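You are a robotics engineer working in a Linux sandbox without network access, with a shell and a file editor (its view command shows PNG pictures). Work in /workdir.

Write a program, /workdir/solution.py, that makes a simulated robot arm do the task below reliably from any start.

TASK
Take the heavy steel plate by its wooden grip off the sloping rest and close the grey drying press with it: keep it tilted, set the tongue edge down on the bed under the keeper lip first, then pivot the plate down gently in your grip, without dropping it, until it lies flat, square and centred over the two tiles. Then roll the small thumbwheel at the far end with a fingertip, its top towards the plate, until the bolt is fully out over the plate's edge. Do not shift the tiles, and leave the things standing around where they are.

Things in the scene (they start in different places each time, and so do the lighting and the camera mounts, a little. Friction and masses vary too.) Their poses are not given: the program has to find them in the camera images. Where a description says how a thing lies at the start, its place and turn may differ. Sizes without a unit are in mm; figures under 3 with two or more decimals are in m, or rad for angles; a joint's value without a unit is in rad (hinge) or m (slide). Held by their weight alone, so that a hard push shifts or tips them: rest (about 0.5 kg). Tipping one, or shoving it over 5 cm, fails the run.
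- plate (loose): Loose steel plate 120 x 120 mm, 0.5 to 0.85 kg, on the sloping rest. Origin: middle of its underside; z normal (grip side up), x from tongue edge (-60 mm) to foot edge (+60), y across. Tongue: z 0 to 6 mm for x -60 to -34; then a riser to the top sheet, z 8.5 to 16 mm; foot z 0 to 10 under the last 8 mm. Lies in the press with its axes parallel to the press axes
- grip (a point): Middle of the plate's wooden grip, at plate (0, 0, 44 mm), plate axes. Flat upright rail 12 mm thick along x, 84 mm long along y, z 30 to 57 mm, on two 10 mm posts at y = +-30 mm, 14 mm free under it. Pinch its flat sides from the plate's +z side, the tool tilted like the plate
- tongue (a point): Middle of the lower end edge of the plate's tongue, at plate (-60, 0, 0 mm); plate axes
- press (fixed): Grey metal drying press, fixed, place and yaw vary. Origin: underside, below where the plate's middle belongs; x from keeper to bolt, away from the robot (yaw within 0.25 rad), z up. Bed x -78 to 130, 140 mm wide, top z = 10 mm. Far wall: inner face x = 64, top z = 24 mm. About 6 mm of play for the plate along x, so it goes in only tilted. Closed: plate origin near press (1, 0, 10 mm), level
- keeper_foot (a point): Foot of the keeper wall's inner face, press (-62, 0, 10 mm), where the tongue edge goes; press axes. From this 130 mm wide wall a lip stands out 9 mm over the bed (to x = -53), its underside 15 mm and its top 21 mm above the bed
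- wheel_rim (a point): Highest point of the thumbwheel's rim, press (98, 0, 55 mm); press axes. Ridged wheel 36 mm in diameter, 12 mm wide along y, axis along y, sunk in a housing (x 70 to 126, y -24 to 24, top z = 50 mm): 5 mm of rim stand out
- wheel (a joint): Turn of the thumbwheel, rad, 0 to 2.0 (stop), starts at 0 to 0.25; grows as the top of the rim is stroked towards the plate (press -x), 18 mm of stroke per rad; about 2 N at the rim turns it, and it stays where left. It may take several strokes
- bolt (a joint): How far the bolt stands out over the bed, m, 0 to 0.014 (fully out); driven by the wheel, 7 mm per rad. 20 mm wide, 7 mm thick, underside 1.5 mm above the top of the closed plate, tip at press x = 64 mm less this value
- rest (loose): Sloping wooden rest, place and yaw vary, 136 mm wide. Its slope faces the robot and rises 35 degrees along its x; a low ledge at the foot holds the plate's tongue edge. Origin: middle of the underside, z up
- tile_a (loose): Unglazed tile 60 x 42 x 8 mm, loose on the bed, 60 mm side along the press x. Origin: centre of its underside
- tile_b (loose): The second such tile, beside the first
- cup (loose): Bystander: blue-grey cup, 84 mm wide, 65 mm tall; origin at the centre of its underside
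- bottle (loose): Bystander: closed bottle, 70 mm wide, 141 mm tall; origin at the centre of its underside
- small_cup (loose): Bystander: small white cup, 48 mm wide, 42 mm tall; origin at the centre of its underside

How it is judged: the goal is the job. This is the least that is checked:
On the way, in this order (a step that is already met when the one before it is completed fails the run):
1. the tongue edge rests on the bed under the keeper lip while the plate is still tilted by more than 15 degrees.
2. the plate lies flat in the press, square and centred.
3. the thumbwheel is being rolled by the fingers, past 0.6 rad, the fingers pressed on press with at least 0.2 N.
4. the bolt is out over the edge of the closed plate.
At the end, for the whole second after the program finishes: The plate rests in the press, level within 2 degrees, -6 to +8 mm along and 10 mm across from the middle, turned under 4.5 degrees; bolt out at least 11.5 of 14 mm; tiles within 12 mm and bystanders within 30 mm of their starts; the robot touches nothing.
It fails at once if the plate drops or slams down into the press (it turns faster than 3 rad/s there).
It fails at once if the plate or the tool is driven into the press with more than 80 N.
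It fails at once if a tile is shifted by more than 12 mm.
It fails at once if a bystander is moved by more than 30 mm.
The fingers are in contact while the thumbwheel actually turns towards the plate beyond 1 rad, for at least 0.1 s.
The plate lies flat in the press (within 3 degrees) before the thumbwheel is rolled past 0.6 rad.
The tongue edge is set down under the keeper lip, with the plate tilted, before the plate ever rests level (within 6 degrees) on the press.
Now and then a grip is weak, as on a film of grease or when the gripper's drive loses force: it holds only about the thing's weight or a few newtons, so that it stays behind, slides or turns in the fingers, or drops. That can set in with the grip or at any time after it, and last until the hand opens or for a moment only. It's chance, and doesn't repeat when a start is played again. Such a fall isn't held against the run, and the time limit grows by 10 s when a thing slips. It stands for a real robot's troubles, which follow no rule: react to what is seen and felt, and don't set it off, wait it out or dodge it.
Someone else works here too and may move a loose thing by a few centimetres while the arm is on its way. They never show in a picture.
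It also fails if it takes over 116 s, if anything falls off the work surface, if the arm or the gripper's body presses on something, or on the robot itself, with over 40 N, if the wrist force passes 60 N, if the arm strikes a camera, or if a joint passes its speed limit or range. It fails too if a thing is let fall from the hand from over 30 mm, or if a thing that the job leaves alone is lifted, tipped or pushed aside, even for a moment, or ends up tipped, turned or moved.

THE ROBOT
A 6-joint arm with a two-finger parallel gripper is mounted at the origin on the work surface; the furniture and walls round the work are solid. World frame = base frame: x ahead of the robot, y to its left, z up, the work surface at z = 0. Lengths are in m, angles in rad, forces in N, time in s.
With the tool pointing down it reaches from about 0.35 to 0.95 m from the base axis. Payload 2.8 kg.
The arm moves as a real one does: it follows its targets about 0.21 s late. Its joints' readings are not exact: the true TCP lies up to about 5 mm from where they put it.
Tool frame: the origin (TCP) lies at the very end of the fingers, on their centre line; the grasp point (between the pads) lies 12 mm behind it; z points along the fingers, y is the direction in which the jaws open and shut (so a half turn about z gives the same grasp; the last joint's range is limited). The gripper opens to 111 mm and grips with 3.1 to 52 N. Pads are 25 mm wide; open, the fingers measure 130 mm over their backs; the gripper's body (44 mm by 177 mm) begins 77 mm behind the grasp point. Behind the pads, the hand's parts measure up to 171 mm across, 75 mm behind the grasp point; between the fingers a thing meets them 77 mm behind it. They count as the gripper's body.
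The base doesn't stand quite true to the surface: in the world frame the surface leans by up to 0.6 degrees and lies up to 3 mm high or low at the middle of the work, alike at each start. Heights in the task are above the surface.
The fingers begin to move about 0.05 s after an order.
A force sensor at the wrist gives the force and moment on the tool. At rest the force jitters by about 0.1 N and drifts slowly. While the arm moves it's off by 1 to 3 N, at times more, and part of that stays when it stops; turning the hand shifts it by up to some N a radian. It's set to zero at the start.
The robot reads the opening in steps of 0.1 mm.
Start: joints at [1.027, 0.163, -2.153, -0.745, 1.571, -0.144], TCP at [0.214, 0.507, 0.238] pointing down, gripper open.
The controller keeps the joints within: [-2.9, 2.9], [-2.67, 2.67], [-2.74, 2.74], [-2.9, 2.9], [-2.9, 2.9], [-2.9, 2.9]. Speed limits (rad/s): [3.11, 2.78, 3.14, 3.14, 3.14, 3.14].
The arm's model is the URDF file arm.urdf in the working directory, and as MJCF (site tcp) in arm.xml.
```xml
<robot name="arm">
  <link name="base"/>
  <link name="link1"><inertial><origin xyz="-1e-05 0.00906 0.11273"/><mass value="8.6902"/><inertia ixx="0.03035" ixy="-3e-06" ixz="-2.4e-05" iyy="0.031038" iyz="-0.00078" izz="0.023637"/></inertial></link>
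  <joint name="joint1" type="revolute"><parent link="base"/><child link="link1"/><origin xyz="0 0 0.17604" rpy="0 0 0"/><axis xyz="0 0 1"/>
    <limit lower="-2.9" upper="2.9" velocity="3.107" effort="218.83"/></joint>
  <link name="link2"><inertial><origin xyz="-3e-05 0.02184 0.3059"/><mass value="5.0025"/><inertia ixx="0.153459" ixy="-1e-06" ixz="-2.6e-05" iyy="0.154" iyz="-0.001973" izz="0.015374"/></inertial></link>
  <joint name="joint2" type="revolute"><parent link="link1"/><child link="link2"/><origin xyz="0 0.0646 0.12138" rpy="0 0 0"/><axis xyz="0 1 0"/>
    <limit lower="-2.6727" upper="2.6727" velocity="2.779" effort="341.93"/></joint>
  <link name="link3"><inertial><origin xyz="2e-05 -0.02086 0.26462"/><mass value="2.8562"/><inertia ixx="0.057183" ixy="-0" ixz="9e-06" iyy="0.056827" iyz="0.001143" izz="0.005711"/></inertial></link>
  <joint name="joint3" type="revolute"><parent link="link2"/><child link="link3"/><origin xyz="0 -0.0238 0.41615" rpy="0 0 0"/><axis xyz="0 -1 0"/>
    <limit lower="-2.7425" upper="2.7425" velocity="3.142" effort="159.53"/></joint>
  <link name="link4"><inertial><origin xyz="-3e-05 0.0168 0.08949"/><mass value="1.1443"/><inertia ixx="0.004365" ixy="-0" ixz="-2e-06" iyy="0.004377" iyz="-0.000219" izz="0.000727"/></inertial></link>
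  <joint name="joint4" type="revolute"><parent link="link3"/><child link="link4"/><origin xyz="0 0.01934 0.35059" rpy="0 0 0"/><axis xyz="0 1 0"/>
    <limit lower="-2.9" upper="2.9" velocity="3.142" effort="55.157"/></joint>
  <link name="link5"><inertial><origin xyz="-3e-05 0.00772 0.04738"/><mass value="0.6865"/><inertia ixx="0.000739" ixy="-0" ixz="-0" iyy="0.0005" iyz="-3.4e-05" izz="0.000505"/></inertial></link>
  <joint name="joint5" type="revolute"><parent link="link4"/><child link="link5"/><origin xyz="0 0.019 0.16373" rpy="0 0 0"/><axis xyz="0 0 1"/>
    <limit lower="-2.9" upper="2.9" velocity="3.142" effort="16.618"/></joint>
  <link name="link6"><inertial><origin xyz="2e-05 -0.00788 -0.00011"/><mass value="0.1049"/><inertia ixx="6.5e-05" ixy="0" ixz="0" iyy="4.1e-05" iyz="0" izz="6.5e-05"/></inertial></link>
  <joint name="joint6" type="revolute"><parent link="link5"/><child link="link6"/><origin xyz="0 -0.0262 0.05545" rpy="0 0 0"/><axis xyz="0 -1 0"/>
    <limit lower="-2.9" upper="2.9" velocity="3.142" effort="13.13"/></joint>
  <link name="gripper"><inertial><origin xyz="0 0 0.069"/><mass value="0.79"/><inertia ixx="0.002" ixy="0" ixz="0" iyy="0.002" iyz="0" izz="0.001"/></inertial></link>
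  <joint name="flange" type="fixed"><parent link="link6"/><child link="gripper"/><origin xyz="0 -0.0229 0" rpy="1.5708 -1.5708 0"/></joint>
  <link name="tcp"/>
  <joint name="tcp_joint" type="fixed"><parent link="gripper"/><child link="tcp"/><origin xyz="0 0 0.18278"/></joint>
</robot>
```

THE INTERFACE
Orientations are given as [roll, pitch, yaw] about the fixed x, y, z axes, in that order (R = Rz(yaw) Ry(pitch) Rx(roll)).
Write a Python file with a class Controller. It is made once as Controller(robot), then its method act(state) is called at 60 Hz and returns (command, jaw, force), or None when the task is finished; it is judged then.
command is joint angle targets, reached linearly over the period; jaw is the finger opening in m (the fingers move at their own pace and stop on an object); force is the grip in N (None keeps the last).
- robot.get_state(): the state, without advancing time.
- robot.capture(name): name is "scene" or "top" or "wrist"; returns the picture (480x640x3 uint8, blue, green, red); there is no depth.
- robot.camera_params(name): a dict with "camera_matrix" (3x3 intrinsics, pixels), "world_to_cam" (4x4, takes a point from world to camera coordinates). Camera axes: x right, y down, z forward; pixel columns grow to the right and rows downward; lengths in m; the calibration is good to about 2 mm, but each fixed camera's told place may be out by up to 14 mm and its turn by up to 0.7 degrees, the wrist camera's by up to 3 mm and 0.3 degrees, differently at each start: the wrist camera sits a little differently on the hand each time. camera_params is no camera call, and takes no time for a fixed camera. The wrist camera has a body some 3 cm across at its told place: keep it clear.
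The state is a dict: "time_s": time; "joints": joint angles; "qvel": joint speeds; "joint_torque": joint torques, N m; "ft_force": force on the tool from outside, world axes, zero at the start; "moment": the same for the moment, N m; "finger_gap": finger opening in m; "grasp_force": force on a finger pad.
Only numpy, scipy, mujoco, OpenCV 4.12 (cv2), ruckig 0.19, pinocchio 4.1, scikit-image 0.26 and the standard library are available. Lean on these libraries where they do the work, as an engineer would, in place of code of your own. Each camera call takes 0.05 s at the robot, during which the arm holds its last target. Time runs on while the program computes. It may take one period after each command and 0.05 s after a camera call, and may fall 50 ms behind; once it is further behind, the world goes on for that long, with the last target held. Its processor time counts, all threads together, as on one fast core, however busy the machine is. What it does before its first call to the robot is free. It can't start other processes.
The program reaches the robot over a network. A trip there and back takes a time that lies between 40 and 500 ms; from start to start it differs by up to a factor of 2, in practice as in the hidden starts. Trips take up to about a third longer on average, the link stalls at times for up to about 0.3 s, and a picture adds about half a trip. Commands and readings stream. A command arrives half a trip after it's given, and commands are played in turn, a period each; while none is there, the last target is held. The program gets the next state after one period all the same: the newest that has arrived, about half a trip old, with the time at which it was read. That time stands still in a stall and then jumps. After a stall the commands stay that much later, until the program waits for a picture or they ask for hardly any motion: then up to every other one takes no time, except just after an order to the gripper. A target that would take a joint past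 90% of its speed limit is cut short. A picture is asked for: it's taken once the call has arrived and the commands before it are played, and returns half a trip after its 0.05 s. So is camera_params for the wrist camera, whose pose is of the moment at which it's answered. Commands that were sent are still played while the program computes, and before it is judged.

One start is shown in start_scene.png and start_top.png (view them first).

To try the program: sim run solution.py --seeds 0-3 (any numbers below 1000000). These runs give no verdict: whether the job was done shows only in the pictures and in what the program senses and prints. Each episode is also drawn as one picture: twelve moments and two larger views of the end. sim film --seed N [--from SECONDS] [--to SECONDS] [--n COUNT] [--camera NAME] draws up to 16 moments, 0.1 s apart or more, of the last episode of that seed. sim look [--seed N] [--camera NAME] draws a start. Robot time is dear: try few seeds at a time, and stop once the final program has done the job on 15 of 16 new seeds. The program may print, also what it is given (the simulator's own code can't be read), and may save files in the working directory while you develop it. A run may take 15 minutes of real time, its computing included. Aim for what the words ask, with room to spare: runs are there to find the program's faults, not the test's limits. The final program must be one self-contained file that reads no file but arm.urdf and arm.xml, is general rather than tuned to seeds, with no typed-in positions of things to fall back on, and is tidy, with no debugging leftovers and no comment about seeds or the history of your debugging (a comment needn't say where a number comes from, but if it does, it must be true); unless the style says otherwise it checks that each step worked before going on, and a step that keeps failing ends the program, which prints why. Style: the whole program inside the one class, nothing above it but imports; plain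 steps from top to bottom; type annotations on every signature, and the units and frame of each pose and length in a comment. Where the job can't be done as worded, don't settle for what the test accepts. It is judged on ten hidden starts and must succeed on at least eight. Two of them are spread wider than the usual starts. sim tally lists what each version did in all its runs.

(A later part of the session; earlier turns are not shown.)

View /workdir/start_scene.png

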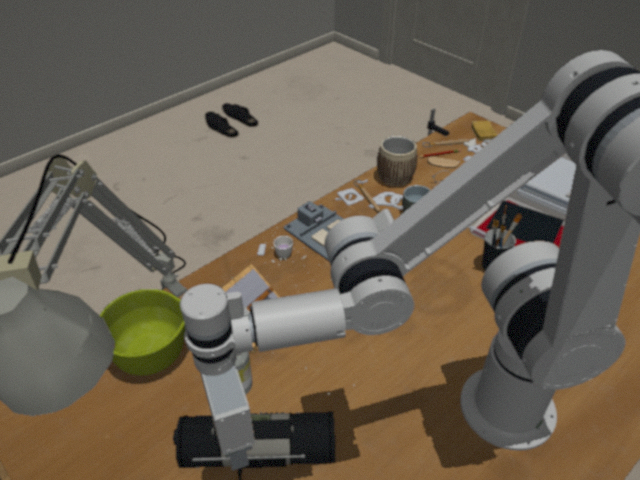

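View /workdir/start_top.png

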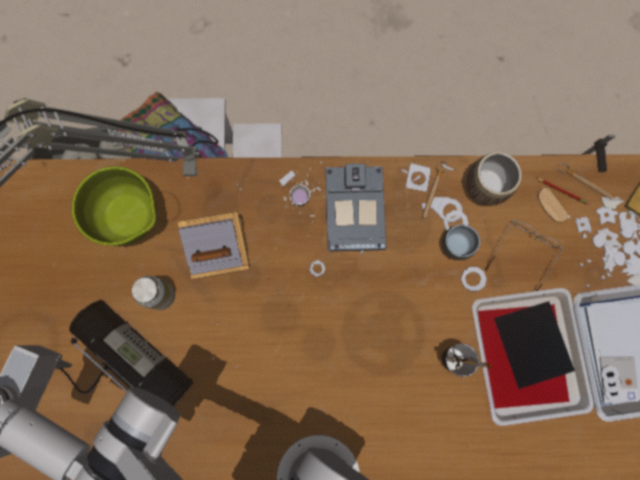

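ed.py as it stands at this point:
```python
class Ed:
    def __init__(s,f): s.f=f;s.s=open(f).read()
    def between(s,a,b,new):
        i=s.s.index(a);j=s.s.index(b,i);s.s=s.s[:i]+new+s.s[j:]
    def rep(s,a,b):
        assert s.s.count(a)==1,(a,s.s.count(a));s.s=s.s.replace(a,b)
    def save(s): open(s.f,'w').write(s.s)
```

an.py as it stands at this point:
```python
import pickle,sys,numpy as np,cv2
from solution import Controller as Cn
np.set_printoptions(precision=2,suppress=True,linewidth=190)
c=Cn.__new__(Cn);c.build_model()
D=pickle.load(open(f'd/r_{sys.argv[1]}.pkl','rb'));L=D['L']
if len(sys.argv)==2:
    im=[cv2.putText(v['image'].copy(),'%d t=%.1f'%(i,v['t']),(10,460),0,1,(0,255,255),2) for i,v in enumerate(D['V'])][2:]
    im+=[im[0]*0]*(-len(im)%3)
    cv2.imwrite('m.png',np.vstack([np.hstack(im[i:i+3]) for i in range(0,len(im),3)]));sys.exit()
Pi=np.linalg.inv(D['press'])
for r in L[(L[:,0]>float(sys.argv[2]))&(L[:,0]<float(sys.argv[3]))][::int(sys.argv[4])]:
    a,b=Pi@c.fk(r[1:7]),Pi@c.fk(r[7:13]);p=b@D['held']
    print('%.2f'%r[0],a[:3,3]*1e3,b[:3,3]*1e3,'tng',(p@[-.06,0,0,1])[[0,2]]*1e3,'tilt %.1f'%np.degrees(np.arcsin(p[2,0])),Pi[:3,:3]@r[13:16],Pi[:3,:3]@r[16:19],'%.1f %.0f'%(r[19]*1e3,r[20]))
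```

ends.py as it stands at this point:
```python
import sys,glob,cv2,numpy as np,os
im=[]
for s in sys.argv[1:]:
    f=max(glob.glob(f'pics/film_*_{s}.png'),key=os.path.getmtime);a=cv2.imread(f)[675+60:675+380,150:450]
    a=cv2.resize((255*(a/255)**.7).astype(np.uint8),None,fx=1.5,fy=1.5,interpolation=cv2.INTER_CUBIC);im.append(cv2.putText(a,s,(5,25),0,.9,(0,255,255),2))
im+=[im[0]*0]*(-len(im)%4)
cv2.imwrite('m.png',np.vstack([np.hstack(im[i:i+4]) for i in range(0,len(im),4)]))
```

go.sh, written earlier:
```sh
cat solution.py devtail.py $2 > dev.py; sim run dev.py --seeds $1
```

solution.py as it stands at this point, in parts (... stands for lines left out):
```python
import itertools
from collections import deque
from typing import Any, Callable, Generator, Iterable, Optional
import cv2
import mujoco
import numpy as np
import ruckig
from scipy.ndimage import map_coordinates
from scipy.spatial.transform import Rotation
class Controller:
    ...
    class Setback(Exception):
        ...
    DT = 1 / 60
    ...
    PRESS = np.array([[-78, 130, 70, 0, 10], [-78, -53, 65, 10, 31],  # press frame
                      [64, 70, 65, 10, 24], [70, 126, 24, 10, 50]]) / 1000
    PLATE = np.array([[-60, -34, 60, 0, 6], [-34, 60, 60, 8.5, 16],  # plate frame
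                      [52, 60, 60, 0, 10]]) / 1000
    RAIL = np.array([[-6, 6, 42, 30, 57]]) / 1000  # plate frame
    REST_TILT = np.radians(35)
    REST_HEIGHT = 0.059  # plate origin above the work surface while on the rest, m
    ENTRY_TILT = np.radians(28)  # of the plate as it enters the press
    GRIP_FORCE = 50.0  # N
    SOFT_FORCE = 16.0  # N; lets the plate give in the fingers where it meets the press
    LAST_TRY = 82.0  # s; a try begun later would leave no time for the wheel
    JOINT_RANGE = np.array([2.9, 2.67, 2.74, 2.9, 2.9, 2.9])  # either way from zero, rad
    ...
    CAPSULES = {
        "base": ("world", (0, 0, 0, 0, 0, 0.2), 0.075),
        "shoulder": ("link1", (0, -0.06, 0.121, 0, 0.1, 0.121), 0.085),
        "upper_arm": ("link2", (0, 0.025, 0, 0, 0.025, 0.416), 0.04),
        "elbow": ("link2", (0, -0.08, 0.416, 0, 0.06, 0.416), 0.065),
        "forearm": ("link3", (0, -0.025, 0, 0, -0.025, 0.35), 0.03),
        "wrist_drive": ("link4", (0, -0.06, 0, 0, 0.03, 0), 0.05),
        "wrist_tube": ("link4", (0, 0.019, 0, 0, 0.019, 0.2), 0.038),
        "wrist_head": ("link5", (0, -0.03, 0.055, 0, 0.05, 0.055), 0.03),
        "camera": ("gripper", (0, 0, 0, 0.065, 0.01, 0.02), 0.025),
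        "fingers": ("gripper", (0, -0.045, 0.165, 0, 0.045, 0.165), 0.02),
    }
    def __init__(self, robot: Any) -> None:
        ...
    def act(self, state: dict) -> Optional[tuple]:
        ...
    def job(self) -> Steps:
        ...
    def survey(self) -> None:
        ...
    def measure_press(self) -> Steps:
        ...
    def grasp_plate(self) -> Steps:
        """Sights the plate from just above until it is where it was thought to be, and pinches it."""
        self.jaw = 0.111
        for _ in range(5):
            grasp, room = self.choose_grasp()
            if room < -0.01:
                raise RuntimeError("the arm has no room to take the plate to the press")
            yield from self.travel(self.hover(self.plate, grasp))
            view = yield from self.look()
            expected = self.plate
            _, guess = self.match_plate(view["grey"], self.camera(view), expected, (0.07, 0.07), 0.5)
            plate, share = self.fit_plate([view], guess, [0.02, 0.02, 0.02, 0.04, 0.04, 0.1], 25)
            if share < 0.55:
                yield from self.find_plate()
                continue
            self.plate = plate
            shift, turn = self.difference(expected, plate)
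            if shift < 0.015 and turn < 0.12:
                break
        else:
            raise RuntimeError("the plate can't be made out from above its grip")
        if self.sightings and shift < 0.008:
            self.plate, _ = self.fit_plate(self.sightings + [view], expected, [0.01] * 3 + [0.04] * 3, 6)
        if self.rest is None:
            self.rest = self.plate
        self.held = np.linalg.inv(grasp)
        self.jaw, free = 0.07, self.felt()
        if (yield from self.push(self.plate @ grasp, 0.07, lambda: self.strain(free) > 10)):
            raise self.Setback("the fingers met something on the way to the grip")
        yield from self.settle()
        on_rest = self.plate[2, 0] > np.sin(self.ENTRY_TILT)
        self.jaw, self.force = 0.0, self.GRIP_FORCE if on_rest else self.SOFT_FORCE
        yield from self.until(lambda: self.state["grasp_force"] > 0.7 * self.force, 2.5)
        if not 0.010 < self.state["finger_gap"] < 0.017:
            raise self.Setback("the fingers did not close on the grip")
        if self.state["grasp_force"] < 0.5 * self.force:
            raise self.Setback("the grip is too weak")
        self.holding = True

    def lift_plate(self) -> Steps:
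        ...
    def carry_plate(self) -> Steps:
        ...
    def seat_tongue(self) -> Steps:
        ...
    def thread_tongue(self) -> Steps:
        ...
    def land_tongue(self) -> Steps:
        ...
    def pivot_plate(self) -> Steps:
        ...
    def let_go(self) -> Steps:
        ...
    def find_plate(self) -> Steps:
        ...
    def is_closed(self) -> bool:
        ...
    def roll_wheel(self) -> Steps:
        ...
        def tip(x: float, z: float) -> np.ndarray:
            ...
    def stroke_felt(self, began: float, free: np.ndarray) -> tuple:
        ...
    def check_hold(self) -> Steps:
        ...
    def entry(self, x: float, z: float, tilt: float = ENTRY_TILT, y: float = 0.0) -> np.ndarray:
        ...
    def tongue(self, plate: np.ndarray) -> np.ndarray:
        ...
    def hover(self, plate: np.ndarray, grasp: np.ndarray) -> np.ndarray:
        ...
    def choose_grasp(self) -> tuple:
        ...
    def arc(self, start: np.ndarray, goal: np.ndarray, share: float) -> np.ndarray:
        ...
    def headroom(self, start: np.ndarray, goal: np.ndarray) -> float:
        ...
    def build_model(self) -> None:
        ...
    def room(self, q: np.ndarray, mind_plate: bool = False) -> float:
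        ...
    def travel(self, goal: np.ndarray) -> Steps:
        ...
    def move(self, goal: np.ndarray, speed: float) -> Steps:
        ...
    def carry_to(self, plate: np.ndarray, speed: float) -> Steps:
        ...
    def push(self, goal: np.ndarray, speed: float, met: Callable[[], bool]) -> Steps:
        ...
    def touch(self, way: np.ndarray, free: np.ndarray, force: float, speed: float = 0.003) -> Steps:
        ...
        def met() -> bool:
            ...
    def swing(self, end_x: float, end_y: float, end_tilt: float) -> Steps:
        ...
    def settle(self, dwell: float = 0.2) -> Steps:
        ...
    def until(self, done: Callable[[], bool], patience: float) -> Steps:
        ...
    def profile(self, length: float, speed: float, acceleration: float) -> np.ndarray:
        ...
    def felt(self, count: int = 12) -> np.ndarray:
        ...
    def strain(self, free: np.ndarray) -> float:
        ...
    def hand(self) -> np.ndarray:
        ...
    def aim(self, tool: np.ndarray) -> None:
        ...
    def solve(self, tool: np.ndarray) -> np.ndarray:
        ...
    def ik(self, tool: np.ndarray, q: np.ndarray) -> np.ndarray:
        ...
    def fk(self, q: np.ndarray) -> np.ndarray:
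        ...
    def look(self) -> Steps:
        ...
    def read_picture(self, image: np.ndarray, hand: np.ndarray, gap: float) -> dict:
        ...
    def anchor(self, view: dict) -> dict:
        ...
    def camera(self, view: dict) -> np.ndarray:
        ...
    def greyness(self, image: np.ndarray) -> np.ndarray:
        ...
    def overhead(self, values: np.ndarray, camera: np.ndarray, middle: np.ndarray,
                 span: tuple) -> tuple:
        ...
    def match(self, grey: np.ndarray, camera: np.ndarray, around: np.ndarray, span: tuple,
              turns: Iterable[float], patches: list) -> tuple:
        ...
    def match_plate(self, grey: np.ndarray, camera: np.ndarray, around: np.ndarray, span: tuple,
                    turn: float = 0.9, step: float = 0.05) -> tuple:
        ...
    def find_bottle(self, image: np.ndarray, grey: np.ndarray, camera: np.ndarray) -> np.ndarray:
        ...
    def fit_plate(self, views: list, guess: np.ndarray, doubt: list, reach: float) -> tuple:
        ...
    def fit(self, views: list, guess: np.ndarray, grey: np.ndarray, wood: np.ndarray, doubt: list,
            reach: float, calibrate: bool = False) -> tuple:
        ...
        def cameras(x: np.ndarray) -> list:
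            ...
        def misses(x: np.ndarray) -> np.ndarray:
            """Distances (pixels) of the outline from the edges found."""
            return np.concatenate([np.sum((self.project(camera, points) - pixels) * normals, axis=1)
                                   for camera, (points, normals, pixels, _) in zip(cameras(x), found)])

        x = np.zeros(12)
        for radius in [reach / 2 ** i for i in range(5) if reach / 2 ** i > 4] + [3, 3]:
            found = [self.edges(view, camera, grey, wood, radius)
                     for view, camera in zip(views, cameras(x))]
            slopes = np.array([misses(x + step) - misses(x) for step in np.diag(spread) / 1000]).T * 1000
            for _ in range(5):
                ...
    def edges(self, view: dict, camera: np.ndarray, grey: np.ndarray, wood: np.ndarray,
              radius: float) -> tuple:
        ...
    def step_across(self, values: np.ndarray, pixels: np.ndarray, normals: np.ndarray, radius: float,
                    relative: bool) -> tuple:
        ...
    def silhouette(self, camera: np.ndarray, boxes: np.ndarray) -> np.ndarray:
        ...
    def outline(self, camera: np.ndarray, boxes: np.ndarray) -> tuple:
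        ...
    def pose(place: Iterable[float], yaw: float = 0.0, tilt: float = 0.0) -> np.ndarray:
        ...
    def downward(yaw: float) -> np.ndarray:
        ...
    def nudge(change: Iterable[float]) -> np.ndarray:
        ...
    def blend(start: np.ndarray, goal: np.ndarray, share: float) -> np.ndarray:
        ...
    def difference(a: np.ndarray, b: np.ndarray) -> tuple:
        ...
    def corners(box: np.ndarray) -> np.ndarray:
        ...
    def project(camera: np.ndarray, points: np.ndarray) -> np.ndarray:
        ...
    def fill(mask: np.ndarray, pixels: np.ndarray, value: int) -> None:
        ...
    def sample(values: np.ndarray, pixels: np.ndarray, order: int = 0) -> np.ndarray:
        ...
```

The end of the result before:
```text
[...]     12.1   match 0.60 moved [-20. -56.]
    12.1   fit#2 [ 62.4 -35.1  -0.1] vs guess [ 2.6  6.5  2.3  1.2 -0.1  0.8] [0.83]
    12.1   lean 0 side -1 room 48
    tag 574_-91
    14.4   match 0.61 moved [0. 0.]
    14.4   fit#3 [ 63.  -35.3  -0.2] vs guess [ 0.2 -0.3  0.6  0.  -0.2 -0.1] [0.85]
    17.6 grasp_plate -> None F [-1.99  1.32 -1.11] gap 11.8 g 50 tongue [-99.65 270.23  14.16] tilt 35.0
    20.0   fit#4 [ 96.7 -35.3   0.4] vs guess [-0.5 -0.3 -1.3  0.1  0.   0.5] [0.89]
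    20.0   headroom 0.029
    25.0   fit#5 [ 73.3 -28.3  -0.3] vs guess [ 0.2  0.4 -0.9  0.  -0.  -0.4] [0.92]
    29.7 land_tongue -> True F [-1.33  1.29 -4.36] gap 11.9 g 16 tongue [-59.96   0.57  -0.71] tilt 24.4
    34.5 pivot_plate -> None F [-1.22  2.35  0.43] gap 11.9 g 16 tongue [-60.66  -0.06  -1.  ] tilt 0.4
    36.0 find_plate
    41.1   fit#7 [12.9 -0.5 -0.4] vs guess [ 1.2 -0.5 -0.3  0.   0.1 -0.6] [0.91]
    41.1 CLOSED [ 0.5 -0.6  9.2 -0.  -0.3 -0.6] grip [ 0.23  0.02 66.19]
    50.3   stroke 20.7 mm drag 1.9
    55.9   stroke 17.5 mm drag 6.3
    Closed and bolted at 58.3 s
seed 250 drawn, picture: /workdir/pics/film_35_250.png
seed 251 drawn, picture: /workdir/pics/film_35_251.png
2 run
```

```bash
cd /workdir && python - <<'EOF'
from ed import Ed
e=Ed('solution.py')
e.rep('''            self.plate, _ = self.fit_plate(self.sightings + [view], expected, [0.01] * 3 + [0.04] * 3, 6)
''','''            views = self.sightings + [view]
            self.plate, _ = self.fit_plate(views, expected, [0.01] * 3 + [0.04] * 3, 6)
''')
e.rep('''            slopes = np.array([misses(x + step) - misses(x) for step in np.diag(spread) / 1000]).T * 1000
''','''            steps = np.diag(spread) / 1000
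            slopes = 1000 * np.array([misses(x + step) - misses(x) for step in steps]).T
''')
e.save()
EOF
sh go.sh 101-102 inj.py | grep -v -e survey -e 'touch True' -e '0.0   lean'
```

```text
seed 101: ran (76.61 s, 0.46 s of it while the program computed)
  peaks (forces smoothed over 0.04 s; joint_speed as a share of its limit): {'wrist_N': 27.06, 'joint_speed': 0.7}
  printed:
    7.5   fit#1 [ 3.4 -0.2  0.1] vs guess [-1.6  2.7 -0.   0.  -0.1 -0. ] [0.96]
    7.5   lean 0 side -1 room 41
    10.4   match 0.56 moved [-4. -0.]
    10.4   fit#2 [ 63.5 -35.5  -0.5] vs guess [ 0.9 -2.4  4.9 -0.5 -0.5 -0.9] [0.82]
    tag 454_240
    13.4 grasp_plate -> None F [ 1.38 -1.94  0.41] gap 11.8 g 50 tongue [  96.89 -412.44   15.53] tilt 35.2
    15.6   fit#3 [ 97.6 -35.4  -0.1] vs guess [-0.5  0.2 -0.7  0.1  0.1 -0.1] [0.84]
    15.6 lift_plate -> None F [ 1.62 -2.05 -5.7 ] gap 11.8 g 50 tongue [  97.05 -412.23   49.81] tilt 35.2
    15.6   headroom 0.0
    16.8 INJECT
    At 17.3 s: the plate slipped out of the fingers
    24.0   fit#5 [ 65.  -27.3   0.7] vs guess [-0.1  7.9  1.2 -1.6  0.2 -0.2] [0.08]
    24.0   fit#5 [ 5.8 -0.3 -0.4] vs guess [ 3.5 -2.   2.5 -0.  -0.3 -0.4] [0.89]
    24.0   fit#5 [ 5.9 -0.3 -0.5] vs guess [ 3.5 -2.  -9.5 -0.  -0.3 -0.5] [0.91]
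    24.0   fit#5 [ 6.  -0.3 -0.6] vs guess [ -6.8  -0.4 -16.5  -0.    8.3  -0.6] [0.9]
    24.0   fit#5 [ 6.1 -0.4 -0.6] vs guess [-17.4  -3.5 -22.9  -0.   18.6  -0.6] [0.9]
    24.0   fit#5 [ 5.7 -0.3 -0.1] vs guess [  4.5  -2.9 -17.5  -5.5  -1.7 -14.4] [0.87]
    24.0   fit#5 [ 6.3 -0.4 -1. ] vs guess [  4.4   5.9 -16.1  -0.1  -0.4  13.4] [0.93]
    24.0   fit#5 [ 27.9 -27.4  18.6] vs guess [ -4.   -8.2 -18.8   0.5  -4.7  -5. ] [0.21]
    24.0   fit#5 [ 6.6 -0.5 -1.3] vs guess [-29.4  21.8 -26.5   9.2  20.6  23.3] [0.93]
    24.0   fit#5 [ 21.  -27.7 -16.1] vs guess [-24.1  27.6 -33.7  15.7   6.   -5.9] [0.24]
    24.0 not closed [  93.7 -236.1    3.3    3.9   -0.2   -1.4] grip [  93.42 -234.74   60.26]
    24.0   lean 0 side -1 room 41
    26.7   match 0.59 moved [0. 0.]
    26.7   fit#6 [ 5.8 -0.4 -1.1] vs guess [-0.6  0.2 -0.8  2.9 -0.   0.3] [0.91]
    26.7   fit#6 [ 6.3 -0.5 -1.1] vs guess [-0.2  0.1 -0.3 -0.1 -0.   0.2] [0.86]
    29.9 grasp_plate -> None F [ 1.68 -2.38 -0.12] gap 11.9 g 16 tongue [  33.61 -239.97   -7.37] tilt 0.3
    33.3   fit#7 [ 67.1 -28.    0.7] vs guess [-0.3 -0.1 -1.7  0.1 -0.   0.8] [0.9]
    33.3 lift_plate -> None F [ 1.66 -2.12 -6.29] gap 11.8 g 50 tongue [  34.27 -240.1    25.82] tilt 27.8
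    33.3   headroom 0.0
    35.8 carry_plate -> None F [ 1.54 -1.8  -6.16] gap 11.8 g 50 tongue [-38.74  -1.64  45.68] tilt 27.8
    37.1   fit#8 [ 72.6 -28.3   0.2] vs guess [ 0.4  0.8 -1.  -0.  -0.1  0.1] [0.9]
    41.8 land_tongue -> True F [ 1.81 -2.21 -4.9 ] gap 11.9 g 16 tongue [-59.01  -0.27  -0.53] tilt 24.2
    41.8 seat_tongue -> None F [ 1.81 -2.21 -4.9 ] gap 11.9 g 16 tongue [-59.01  -0.27  -0.53] tilt 24.2
    46.2 pivot_plate -> None F [ 1.87 -2.16 -0.19] gap 12.0 g 16 tongue [-60.69   0.11  -0.66] tilt 0.9
    52.3   fit#10 [13.  -0.2 -0.3] vs guess [ 0.4  0.4 -0.6  0.1  0.9 -0.4] [0.83]
    52.3 CLOSED [-0.3  0.5  9.6  0.1 -0.  -0.4] grip [-0.33  0.87 66.63]
    61.7   stroke 19.3 mm drag 2.5
    67.1   stroke 16.3 mm drag 4.4
    72.5   stroke 16.2 mm drag 7.2
    Closed and bolted at 74.9 s
seed 102: ran (86.44 s, 0.65 s of it while the program computed)
  peaks (forces smoothed over 0.04 s; joint_speed as a share of its limit): {'wrist_N': 33.54, 'joint_speed': 0.7}
  printed:
    7.5   fit#1 [ 0.2 -0.3  0.3] vs guess [-1.3 -0.3  0.2 -0.  -0.2  0.1] [0.96]
    7.5   lean -20 side -1 room 52
    10.6   match 0.60 moved [-8.  8.]
    10.6   fit#2 [ 60.4 -35.2   0.7] vs guess [ 1.6 -1.4  0.6 -0.9 -0.2  0.1] [0.94]
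    tag 486_124
    13.8 grasp_plate -> None F [-0.42  0.47 -0.47] gap 11.8 g 50 tongue [  22.51 -290.52   17.  ] tilt 35.0
    15.9   fit#3 [ 94.6 -35.1  -1.2] vs guess [-0.1 -0.6 -0.8  0.1  0.1 -1.1] [0.87]
    15.9 lift_plate -> None F [ 0.26  0.09 -7.53] gap 11.8 g 50 tongue [  22.74 -291.09   51.35] tilt 34.9
    15.9   headroom 0.0
    18.7 carry_plate -> None F [ 0.09  0.15 -7.55] gap 11.8 g 50 tongue [-38.98  -1.97  45.2 ] tilt 27.8
    20.0   fit#4 [ 70.4 -28.3   0.5] vs guess [ 0.3 -0.   0.1  0.1 -0.   0.2] [0.95]
    20.7 INJECT
    At 21.3 s: the plate slipped out of the fingers
    27.8   fit#6 [ 33.8 -24.4   2.8] vs guess [ 6.1 -0.7  0.5 -5.5  4.  -0.4] [0.2]
    27.8   fit#6 [21.   9.9  0.6] vs guess [-9.5 -3.2 20.9  0.7  9.9  0.6] [0.78]
    27.8   fit#6 [21.1  9.9  0.6] vs guess [-9.5 -3.2  8.9  0.7  9.9  0.6] [0.78]
    27.8   fit#6 [21.   9.8  0.6] vs guess [-16.8   5.2   3.4   0.7  18.4   0.7] [0.78]
    27.8   fit#6 [25.6  0.3  6.4] vs guess [-18.3   7.3   1.5  -1.9  19.2   5.8] [0.49]
    27.8   fit#6 [20.6  9.6  1.3] vs guess [ -5.1   0.8   0.3  -1.7   9.5 -13.2] [0.81]
    27.8   fit#6 [ 20.9   7.1 -10.7] vs guess [-5.8  1.5  1.2  1.6  6.9  3.7] [0.55]
    27.8   fit#6 [39.2 -9.5 16.3] vs guess [-15.6  -3.3   1.5   0.6  14.7  -4.8] [0.34]
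    27.8   fit#6 [ 32.6 -12.4 -21.7] vs guess [-15.4   7.2  -4.7  -0.3  11.5  -0.3] [0.37]
    27.8   fit#6 [ 40.2 -11.6  -3.2] vs guess [-28.8  -1.8  -3.    1.1  23.4  -2.6] [0.39]
    27.8 not closed [-2.8  4.8 20.4  0.5  9.9  1. ] grip [ 6.98  3.85 76.59]
    27.8   lean -20 side -1 room 56
    30.6   match 0.56 moved [ 0. -4.]
    30.6   fit#7 [19.2  9.4  1.6] vs guess [-0.8 -2.2 -1.6  3.2 -0.1 -0.3] [0.6]
    30.6   fit#7 [21.8 10.2  0.5] vs guess [-0.9 -0.2  1.   0.2  0.6 -0.9] [0.74]
    33.9 grasp_plate -> None F [ 1.15  0.28 -0.92] gap 11.9 g 16 tongue [-62.48   3.81  22.56] tilt -10.5
    37.9   fit#8 [ 94.8 -28.   -0.5] vs guess [ 0.2 -1.5 -1.   0.  -0.  -0.5] [0.95]
    37.9 lift_plate -> None F [ 0.    0.1  -7.98] gap 11.8 g 50 tongue [-61.7    2.43  56.72] tilt 27.7
    37.9   headroom 0.0
    39.1 carry_plate -> None F [ 0.26  0.05 -7.41] gap 11.8 g 50 tongue [-47.02   2.66  43.03] tilt 26.3
    40.5   fit#9 [ 70.5 -28.2   0.4] vs guess [-0.1  0.   0.3  0.   0.   0.1] [0.95]
    45.3 land_tongue -> True F [ 0.33  0.24 -5.93] gap 11.9 g 16 tongue [-58.98  -0.31  -0.54] tilt 24.1
    45.3 seat_tongue -> None F [ 0.33  0.24 -5.93] gap 11.9 g 16 tongue [-58.98  -0.31  -0.54] tilt 24.1
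    At 49.3 s: something keeps the plate from turning
    55.6   fit#11 [18.5  0.6 -0.3] vs guess [-2.3  0.6  2.2 -0.4  4.7 -0.4] [0.88]
    55.6 not closed [-0.2 -0.3 18.3 -0.4  0.8 -0.6] grip [ 0.61  0.33 75.32]
    55.6   lean -20 side -1 room 56
    57.9   match 0.58 moved [0. 0.]
    57.9   fit#12 [17.5  0.2  0.6] vs guess [-0.2 -0.9 -1.   2.8 -0.4  0.9] [0.87]
    57.9   fit#12 [19.4  0.6 -0.6] vs guess [-0.2 -0.1  0.9 -0.1  0.1 -0.3] [0.78]
    61.2 grasp_plate -> None F [ 0.   -0.08  0.11] gap 11.9 g 16 tongue [-60.53   0.16  10.16] tilt -0.9
    67.2 lift_plate -> None F [-0.    0.2  -7.89] gap 11.8 g 50 tongue [-46.69   0.41   5.72] tilt 27.7
    67.2   headroom 0.003
    68.7 carry_plate -> None F [ 0.23  0.16 -7.16] gap 11.8 g 50 tongue [-40.39  -0.96  47.13] tilt 26.9
    70.0   fit#13 [ 68.3 -28.3   0.4] vs guess [ 0.3 -1.7 -2.3  0.1 -0.   0.1] [0.95]
    74.8 land_tongue -> True F [ 1.14  0.84 -6.13] gap 11.9 g 16 tongue [-58.88  -0.22  -0.35] tilt 24.3
    74.8 seat_tongue -> None F [ 1.14  0.84 -6.13] gap 11.9 g 16 tongue [-58.88  -0.22  -0.35] tilt 24.3
    At 78.7 s: something keeps the plate from turning
    84.9   fit#15 [21.3  0.4  1. ] vs guess [-2.8  1.2  4.9 -0.3  4.6  0.9] [0.83]
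    84.9 not closed [-0.8  0.4 21.2 -0.3  0.6  0.7] grip [-0.21 -0.35 78.16]
    Stopped at 84.3 s: the plate does not come to lie in the press
seed 101 drawn, picture: /workdir/pics/film_37_101.png
seed 102 drawn, picture: /workdir/pics/film_37_102.png
2 run
```

View /workdir/pics/film_37_102.png

```bash
cd /workdir && sim tally | tail -4; python an.py 486_124
```

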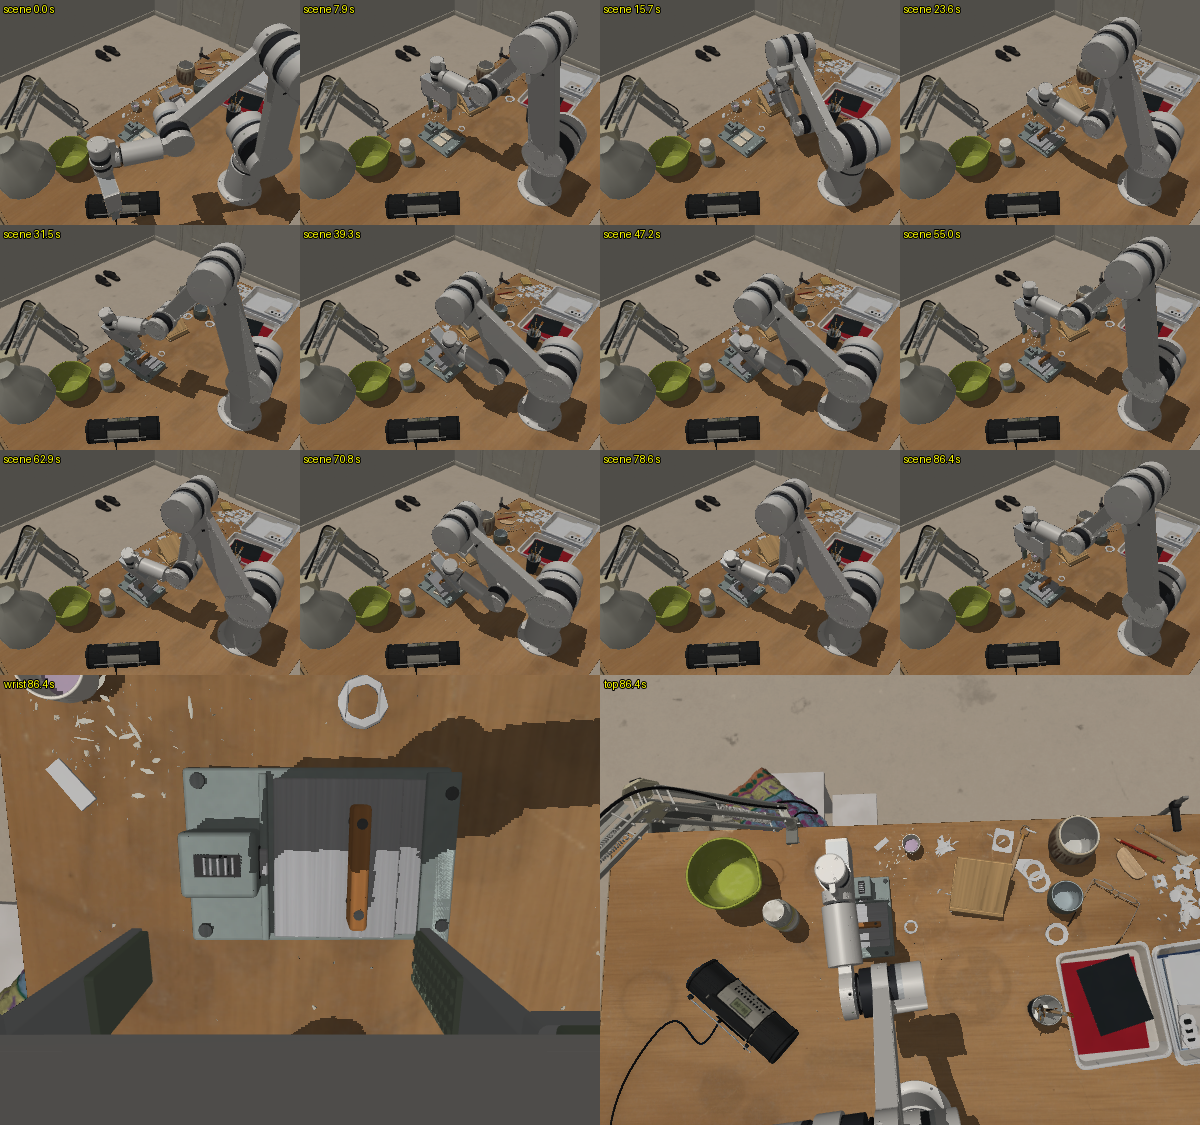

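```text
version 10, dev.py: 2 runs, on seeds 22,204; peak wrist force 26 N, highest fall 0 mm, largest shift of a thing to be left alone 1 mm
version 11, dev.py: 2 runs, on seeds 250-251; peak wrist force 26 N, highest fall 0 mm, largest shift of a thing to be left alone 1 mm
version 12, dev.py: 2 runs, on seeds 101-102; peak wrist force 34 N, highest fall 44 mm, largest shift of a thing to be left alone 16 mm
The program as it stands hasn't run.
```

```bash
cd /workdir && sim run solution.py --seeds 300-303 | grep -v drawn; sim tally | tail -2; python ends.py 300 301 302 303
```

View /workdir/m.png

```text
seed 300: ran (64.39 s)
  peaks (forces smoothed over 0.04 s; joint_speed as a share of its limit): {'wrist_N': 26.23, 'joint_speed': 0.7}
  printed:
    Closed and bolted at 62.6 s
seed 301: ran (66.05 s)
  peaks (forces smoothed over 0.04 s; joint_speed as a share of its limit): {'wrist_N': 25.02, 'joint_speed': 0.69}
  printed:
    Closed and bolted at 64.2 s
seed 302: ran (61.23 s)
  peaks (forces smoothed over 0.04 s; joint_speed as a share of its limit): {'wrist_N': 25.54, 'joint_speed': 0.7}
  printed:
    Closed and bolted at 59.6 s
seed 303: ran (64.94 s)
  peaks (forces smoothed over 0.04 s; joint_speed as a share of its limit): {'wrist_N': 25.15, 'joint_speed': 0.69}
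  printed:
    Closed and bolted at 63.1 s
4 run
version 12, dev.py: 2 runs, on seeds 101-102; peak wrist force 34 N, highest fall 44 mm, largest shift of a thing to be left alone 16 mm
version 13, solution.py as it stands: 4 runs, on seeds 300-303; peak wrist force 26 N, highest fall 0 mm, largest shift of a thing to be left alone 0 mm
```

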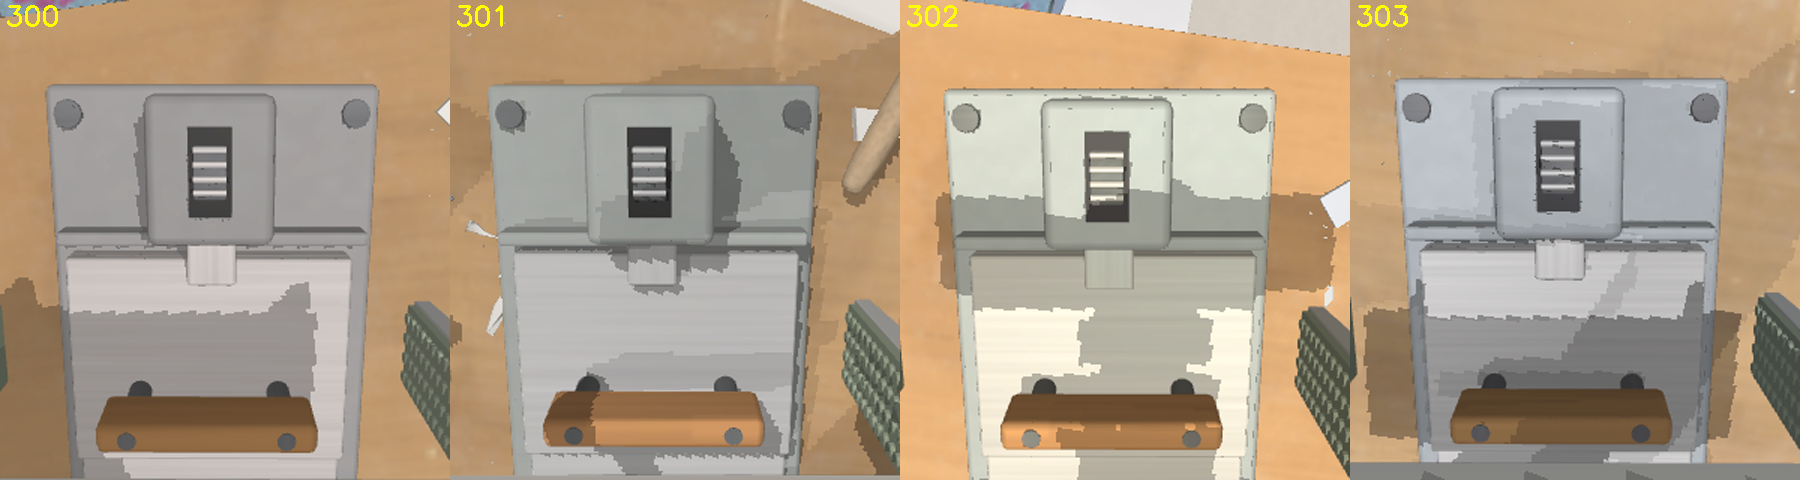

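```bash
cd /workdir && sim run solution.py --seeds 304-309 | grep -v drawn; sim tally | tail -1; python ends.py 304 305 306 307 308 309
```

View /workdir/m.png

```text
seed 304: ran (65.18 s, 0.06 s of it while the program computed)
  peaks (forces smoothed over 0.04 s; joint_speed as a share of its limit): {'wrist_N': 25.59, 'joint_speed': 0.69}
  printed:
    Closed and bolted at 63.4 s
seed 305: ran (64.13 s, 0.23 s of it while the program computed)
  peaks (forces smoothed over 0.04 s; joint_speed as a share of its limit): {'wrist_N': 26.72, 'joint_speed': 0.69}
  printed:
    Closed and bolted at 62.3 s
seed 306: ran (60.01 s)
  peaks (forces smoothed over 0.04 s; joint_speed as a share of its limit): {'wrist_N': 26.37, 'joint_speed': 0.7}
  printed:
    Closed and bolted at 58.3 s
seed 307: ran (61.12 s, 0.06 s of it while the program computed)
  peaks (forces smoothed over 0.04 s; joint_speed as a share of its limit): {'wrist_N': 27.83, 'joint_speed': 0.7}
  printed:
    Closed and bolted at 59.3 s
seed 308: ran (59.76 s, 0.06 s of it while the program computed)
  peaks (forces smoothed over 0.04 s; joint_speed as a share of its limit): {'wrist_N': 26.09, 'joint_speed': 0.69}
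  printed:
    Closed and bolted at 58.0 s
seed 309: ran (63.67 s)
  peaks (forces smoothed over 0.04 s; joint_speed as a share of its limit): {'wrist_N': 26.49, 'joint_speed': 0.7}
  printed:
    Closed and bolted at 61.9 s
6 run
version 13, solution.py as it stands: 10 runs, on seeds 300-309; peak wrist force 28 N, highest fall 0 mm, largest shift of a thing to be left alone 0 mm
```

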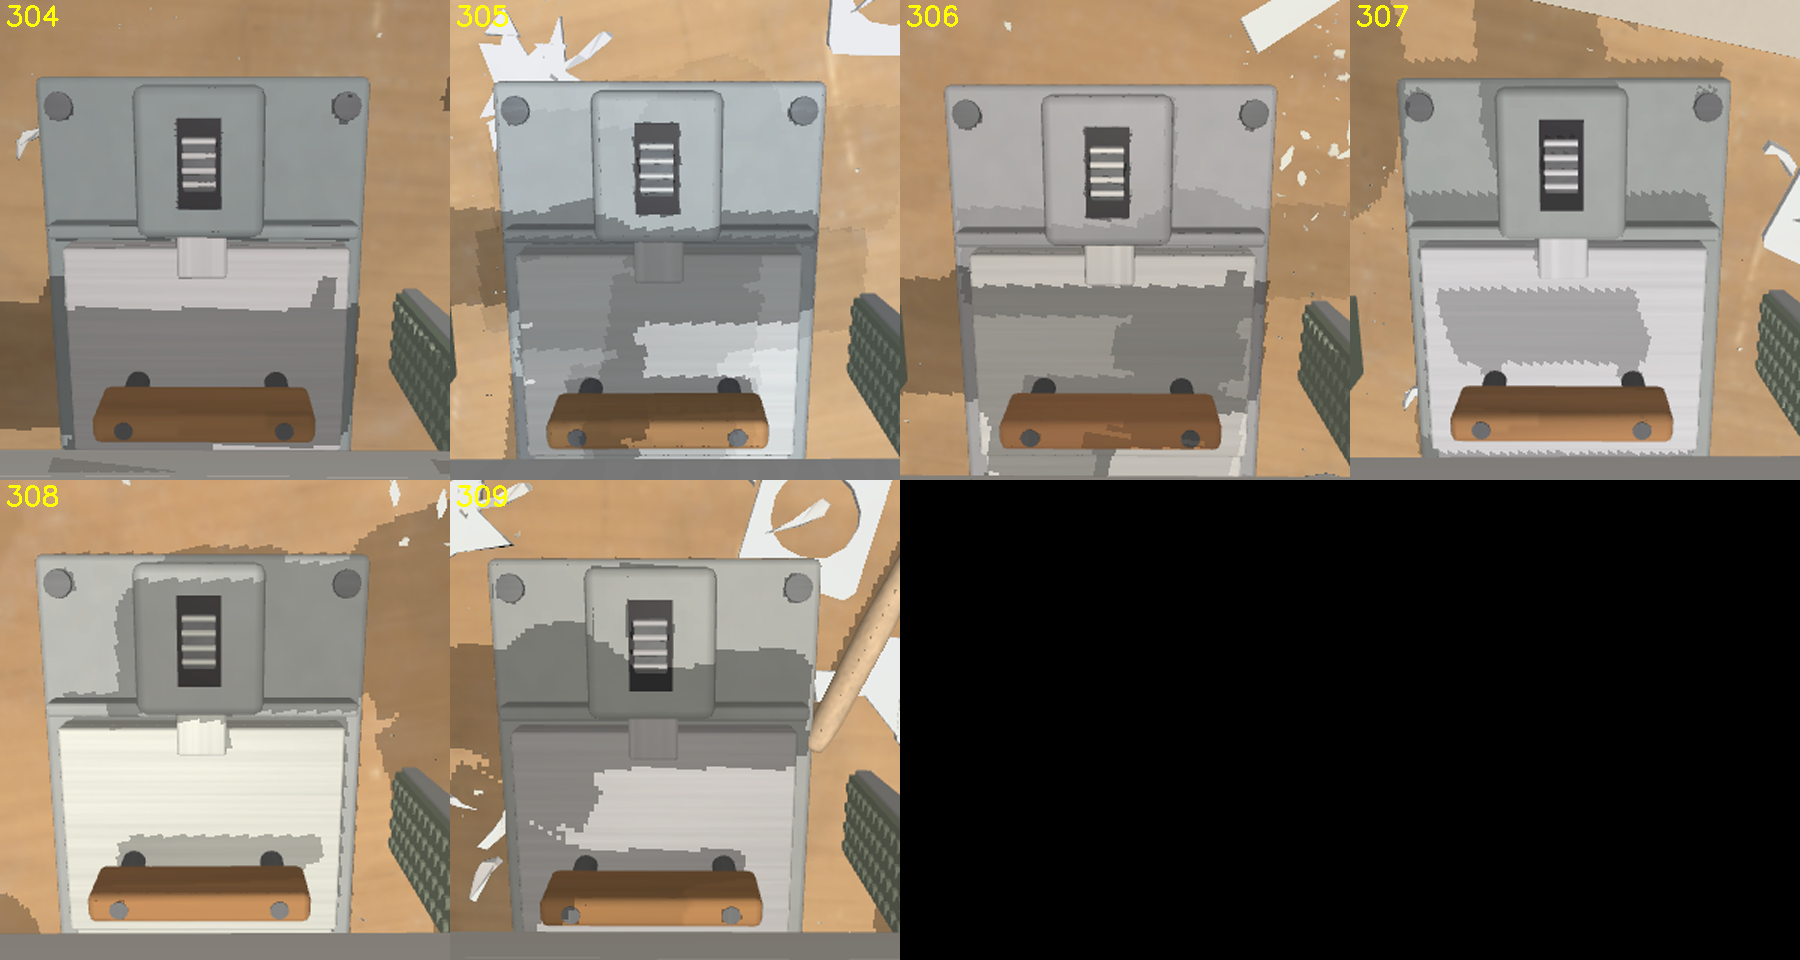

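```bash
cd /workdir && sim run solution.py --seeds 310-315 | grep -v drawn; sim tally | tail -1; python ends.py 310 311 312 313 314 315
```

View /workdir/m.png

```text
seed 310: ran (59.27 s, 0.05 s of it while the program computed)
  peaks (forces smoothed over 0.04 s; joint_speed as a share of its limit): {'wrist_N': 26.64, 'joint_speed': 0.69}
  printed:
    Closed and bolted at 57.6 s
seed 311: ran (62.25 s, 0.05 s of it while the program computed)
  peaks (forces smoothed over 0.04 s; joint_speed as a share of its limit): {'wrist_N': 26.36, 'joint_speed': 0.7}
  printed:
    Closed and bolted at 60.5 s
seed 312: ran (59.65 s, 0.05 s of it while the program computed)
  peaks (forces smoothed over 0.04 s; joint_speed as a share of its limit): {'wrist_N': 25.69, 'joint_speed': 0.69}
  printed:
    Closed and bolted at 57.8 s
seed 313: ran (58.38 s, 0.05 s of it while the program computed)
  peaks (forces smoothed over 0.04 s; joint_speed as a share of its limit): {'wrist_N': 26.18, 'joint_speed': 0.7}
  printed:
    Closed and bolted at 56.7 s
seed 314: ran (61.77 s)
  peaks (forces smoothed over 0.04 s; joint_speed as a share of its limit): {'wrist_N': 26.46, 'joint_speed': 0.7}
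  printed:
    Closed and bolted at 60.0 s
seed 315: ran (64.72 s)
  peaks (forces smoothed over 0.04 s; joint_speed as a share of its limit): {'wrist_N': 26.16, 'joint_speed': 0.69}
  printed:
    Closed and bolted at 62.9 s
6 run
version 13, solution.py as it stands: 16 runs, on seeds 300-315; peak wrist force 28 N, highest fall 0 mm, largest shift of a thing to be left alone 1 mm
```

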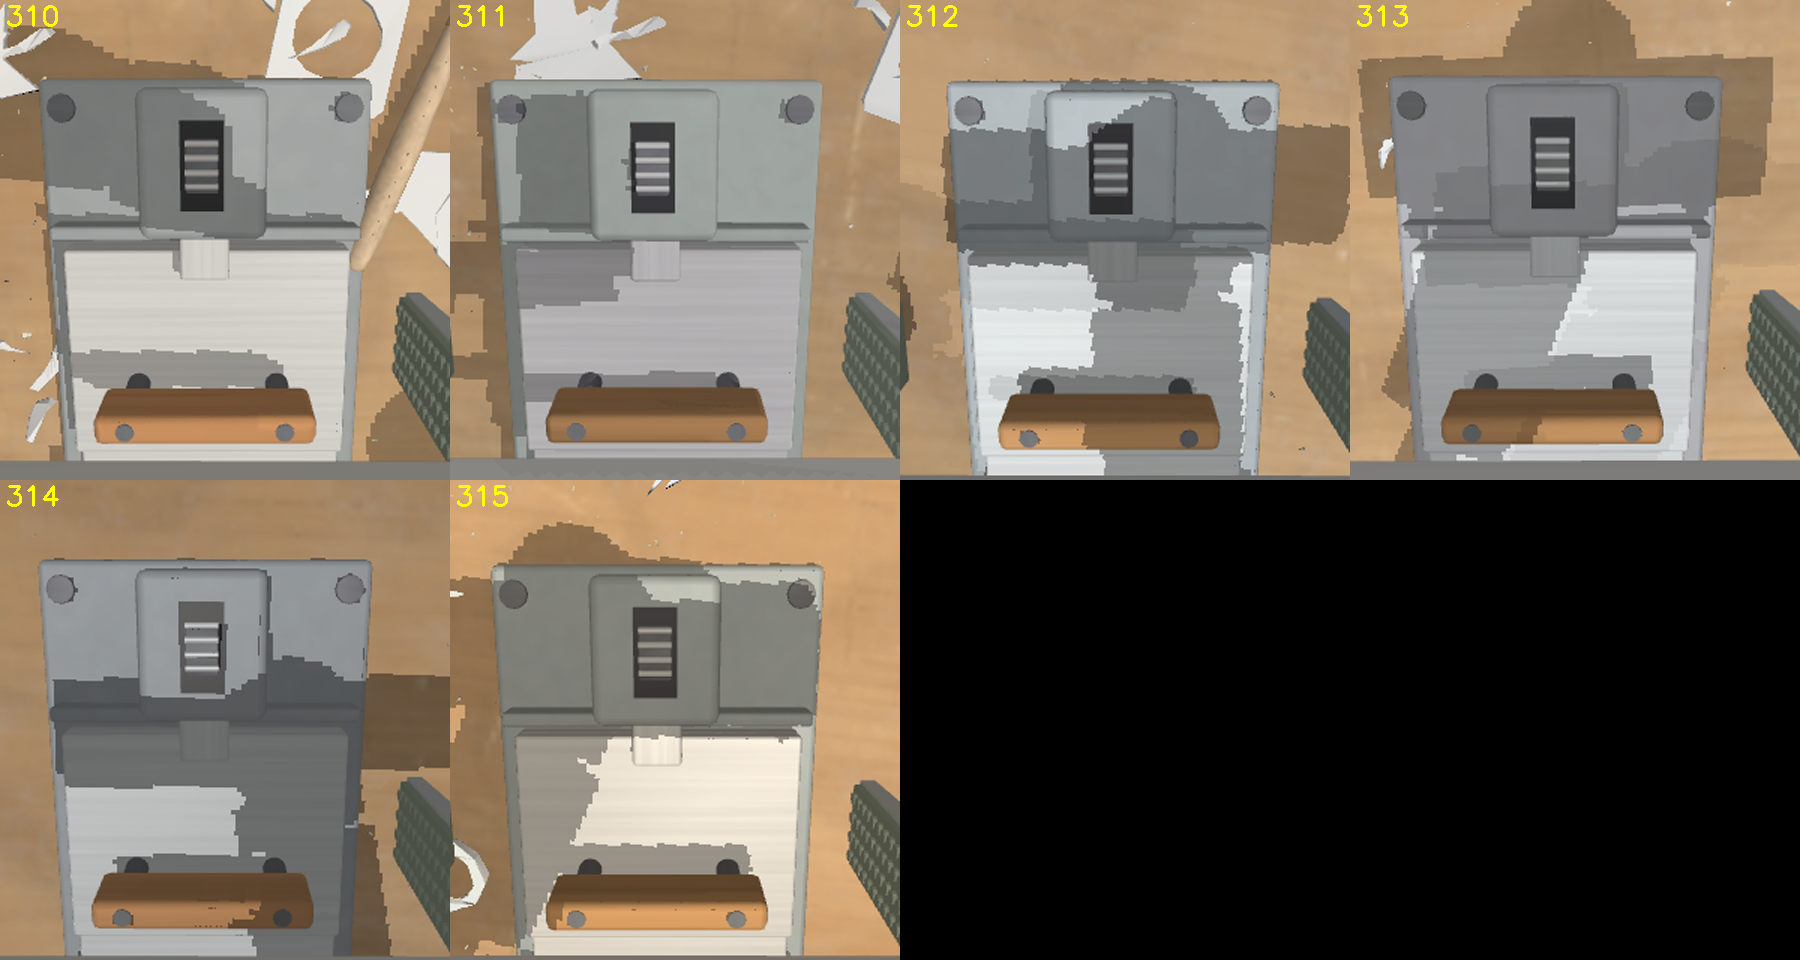

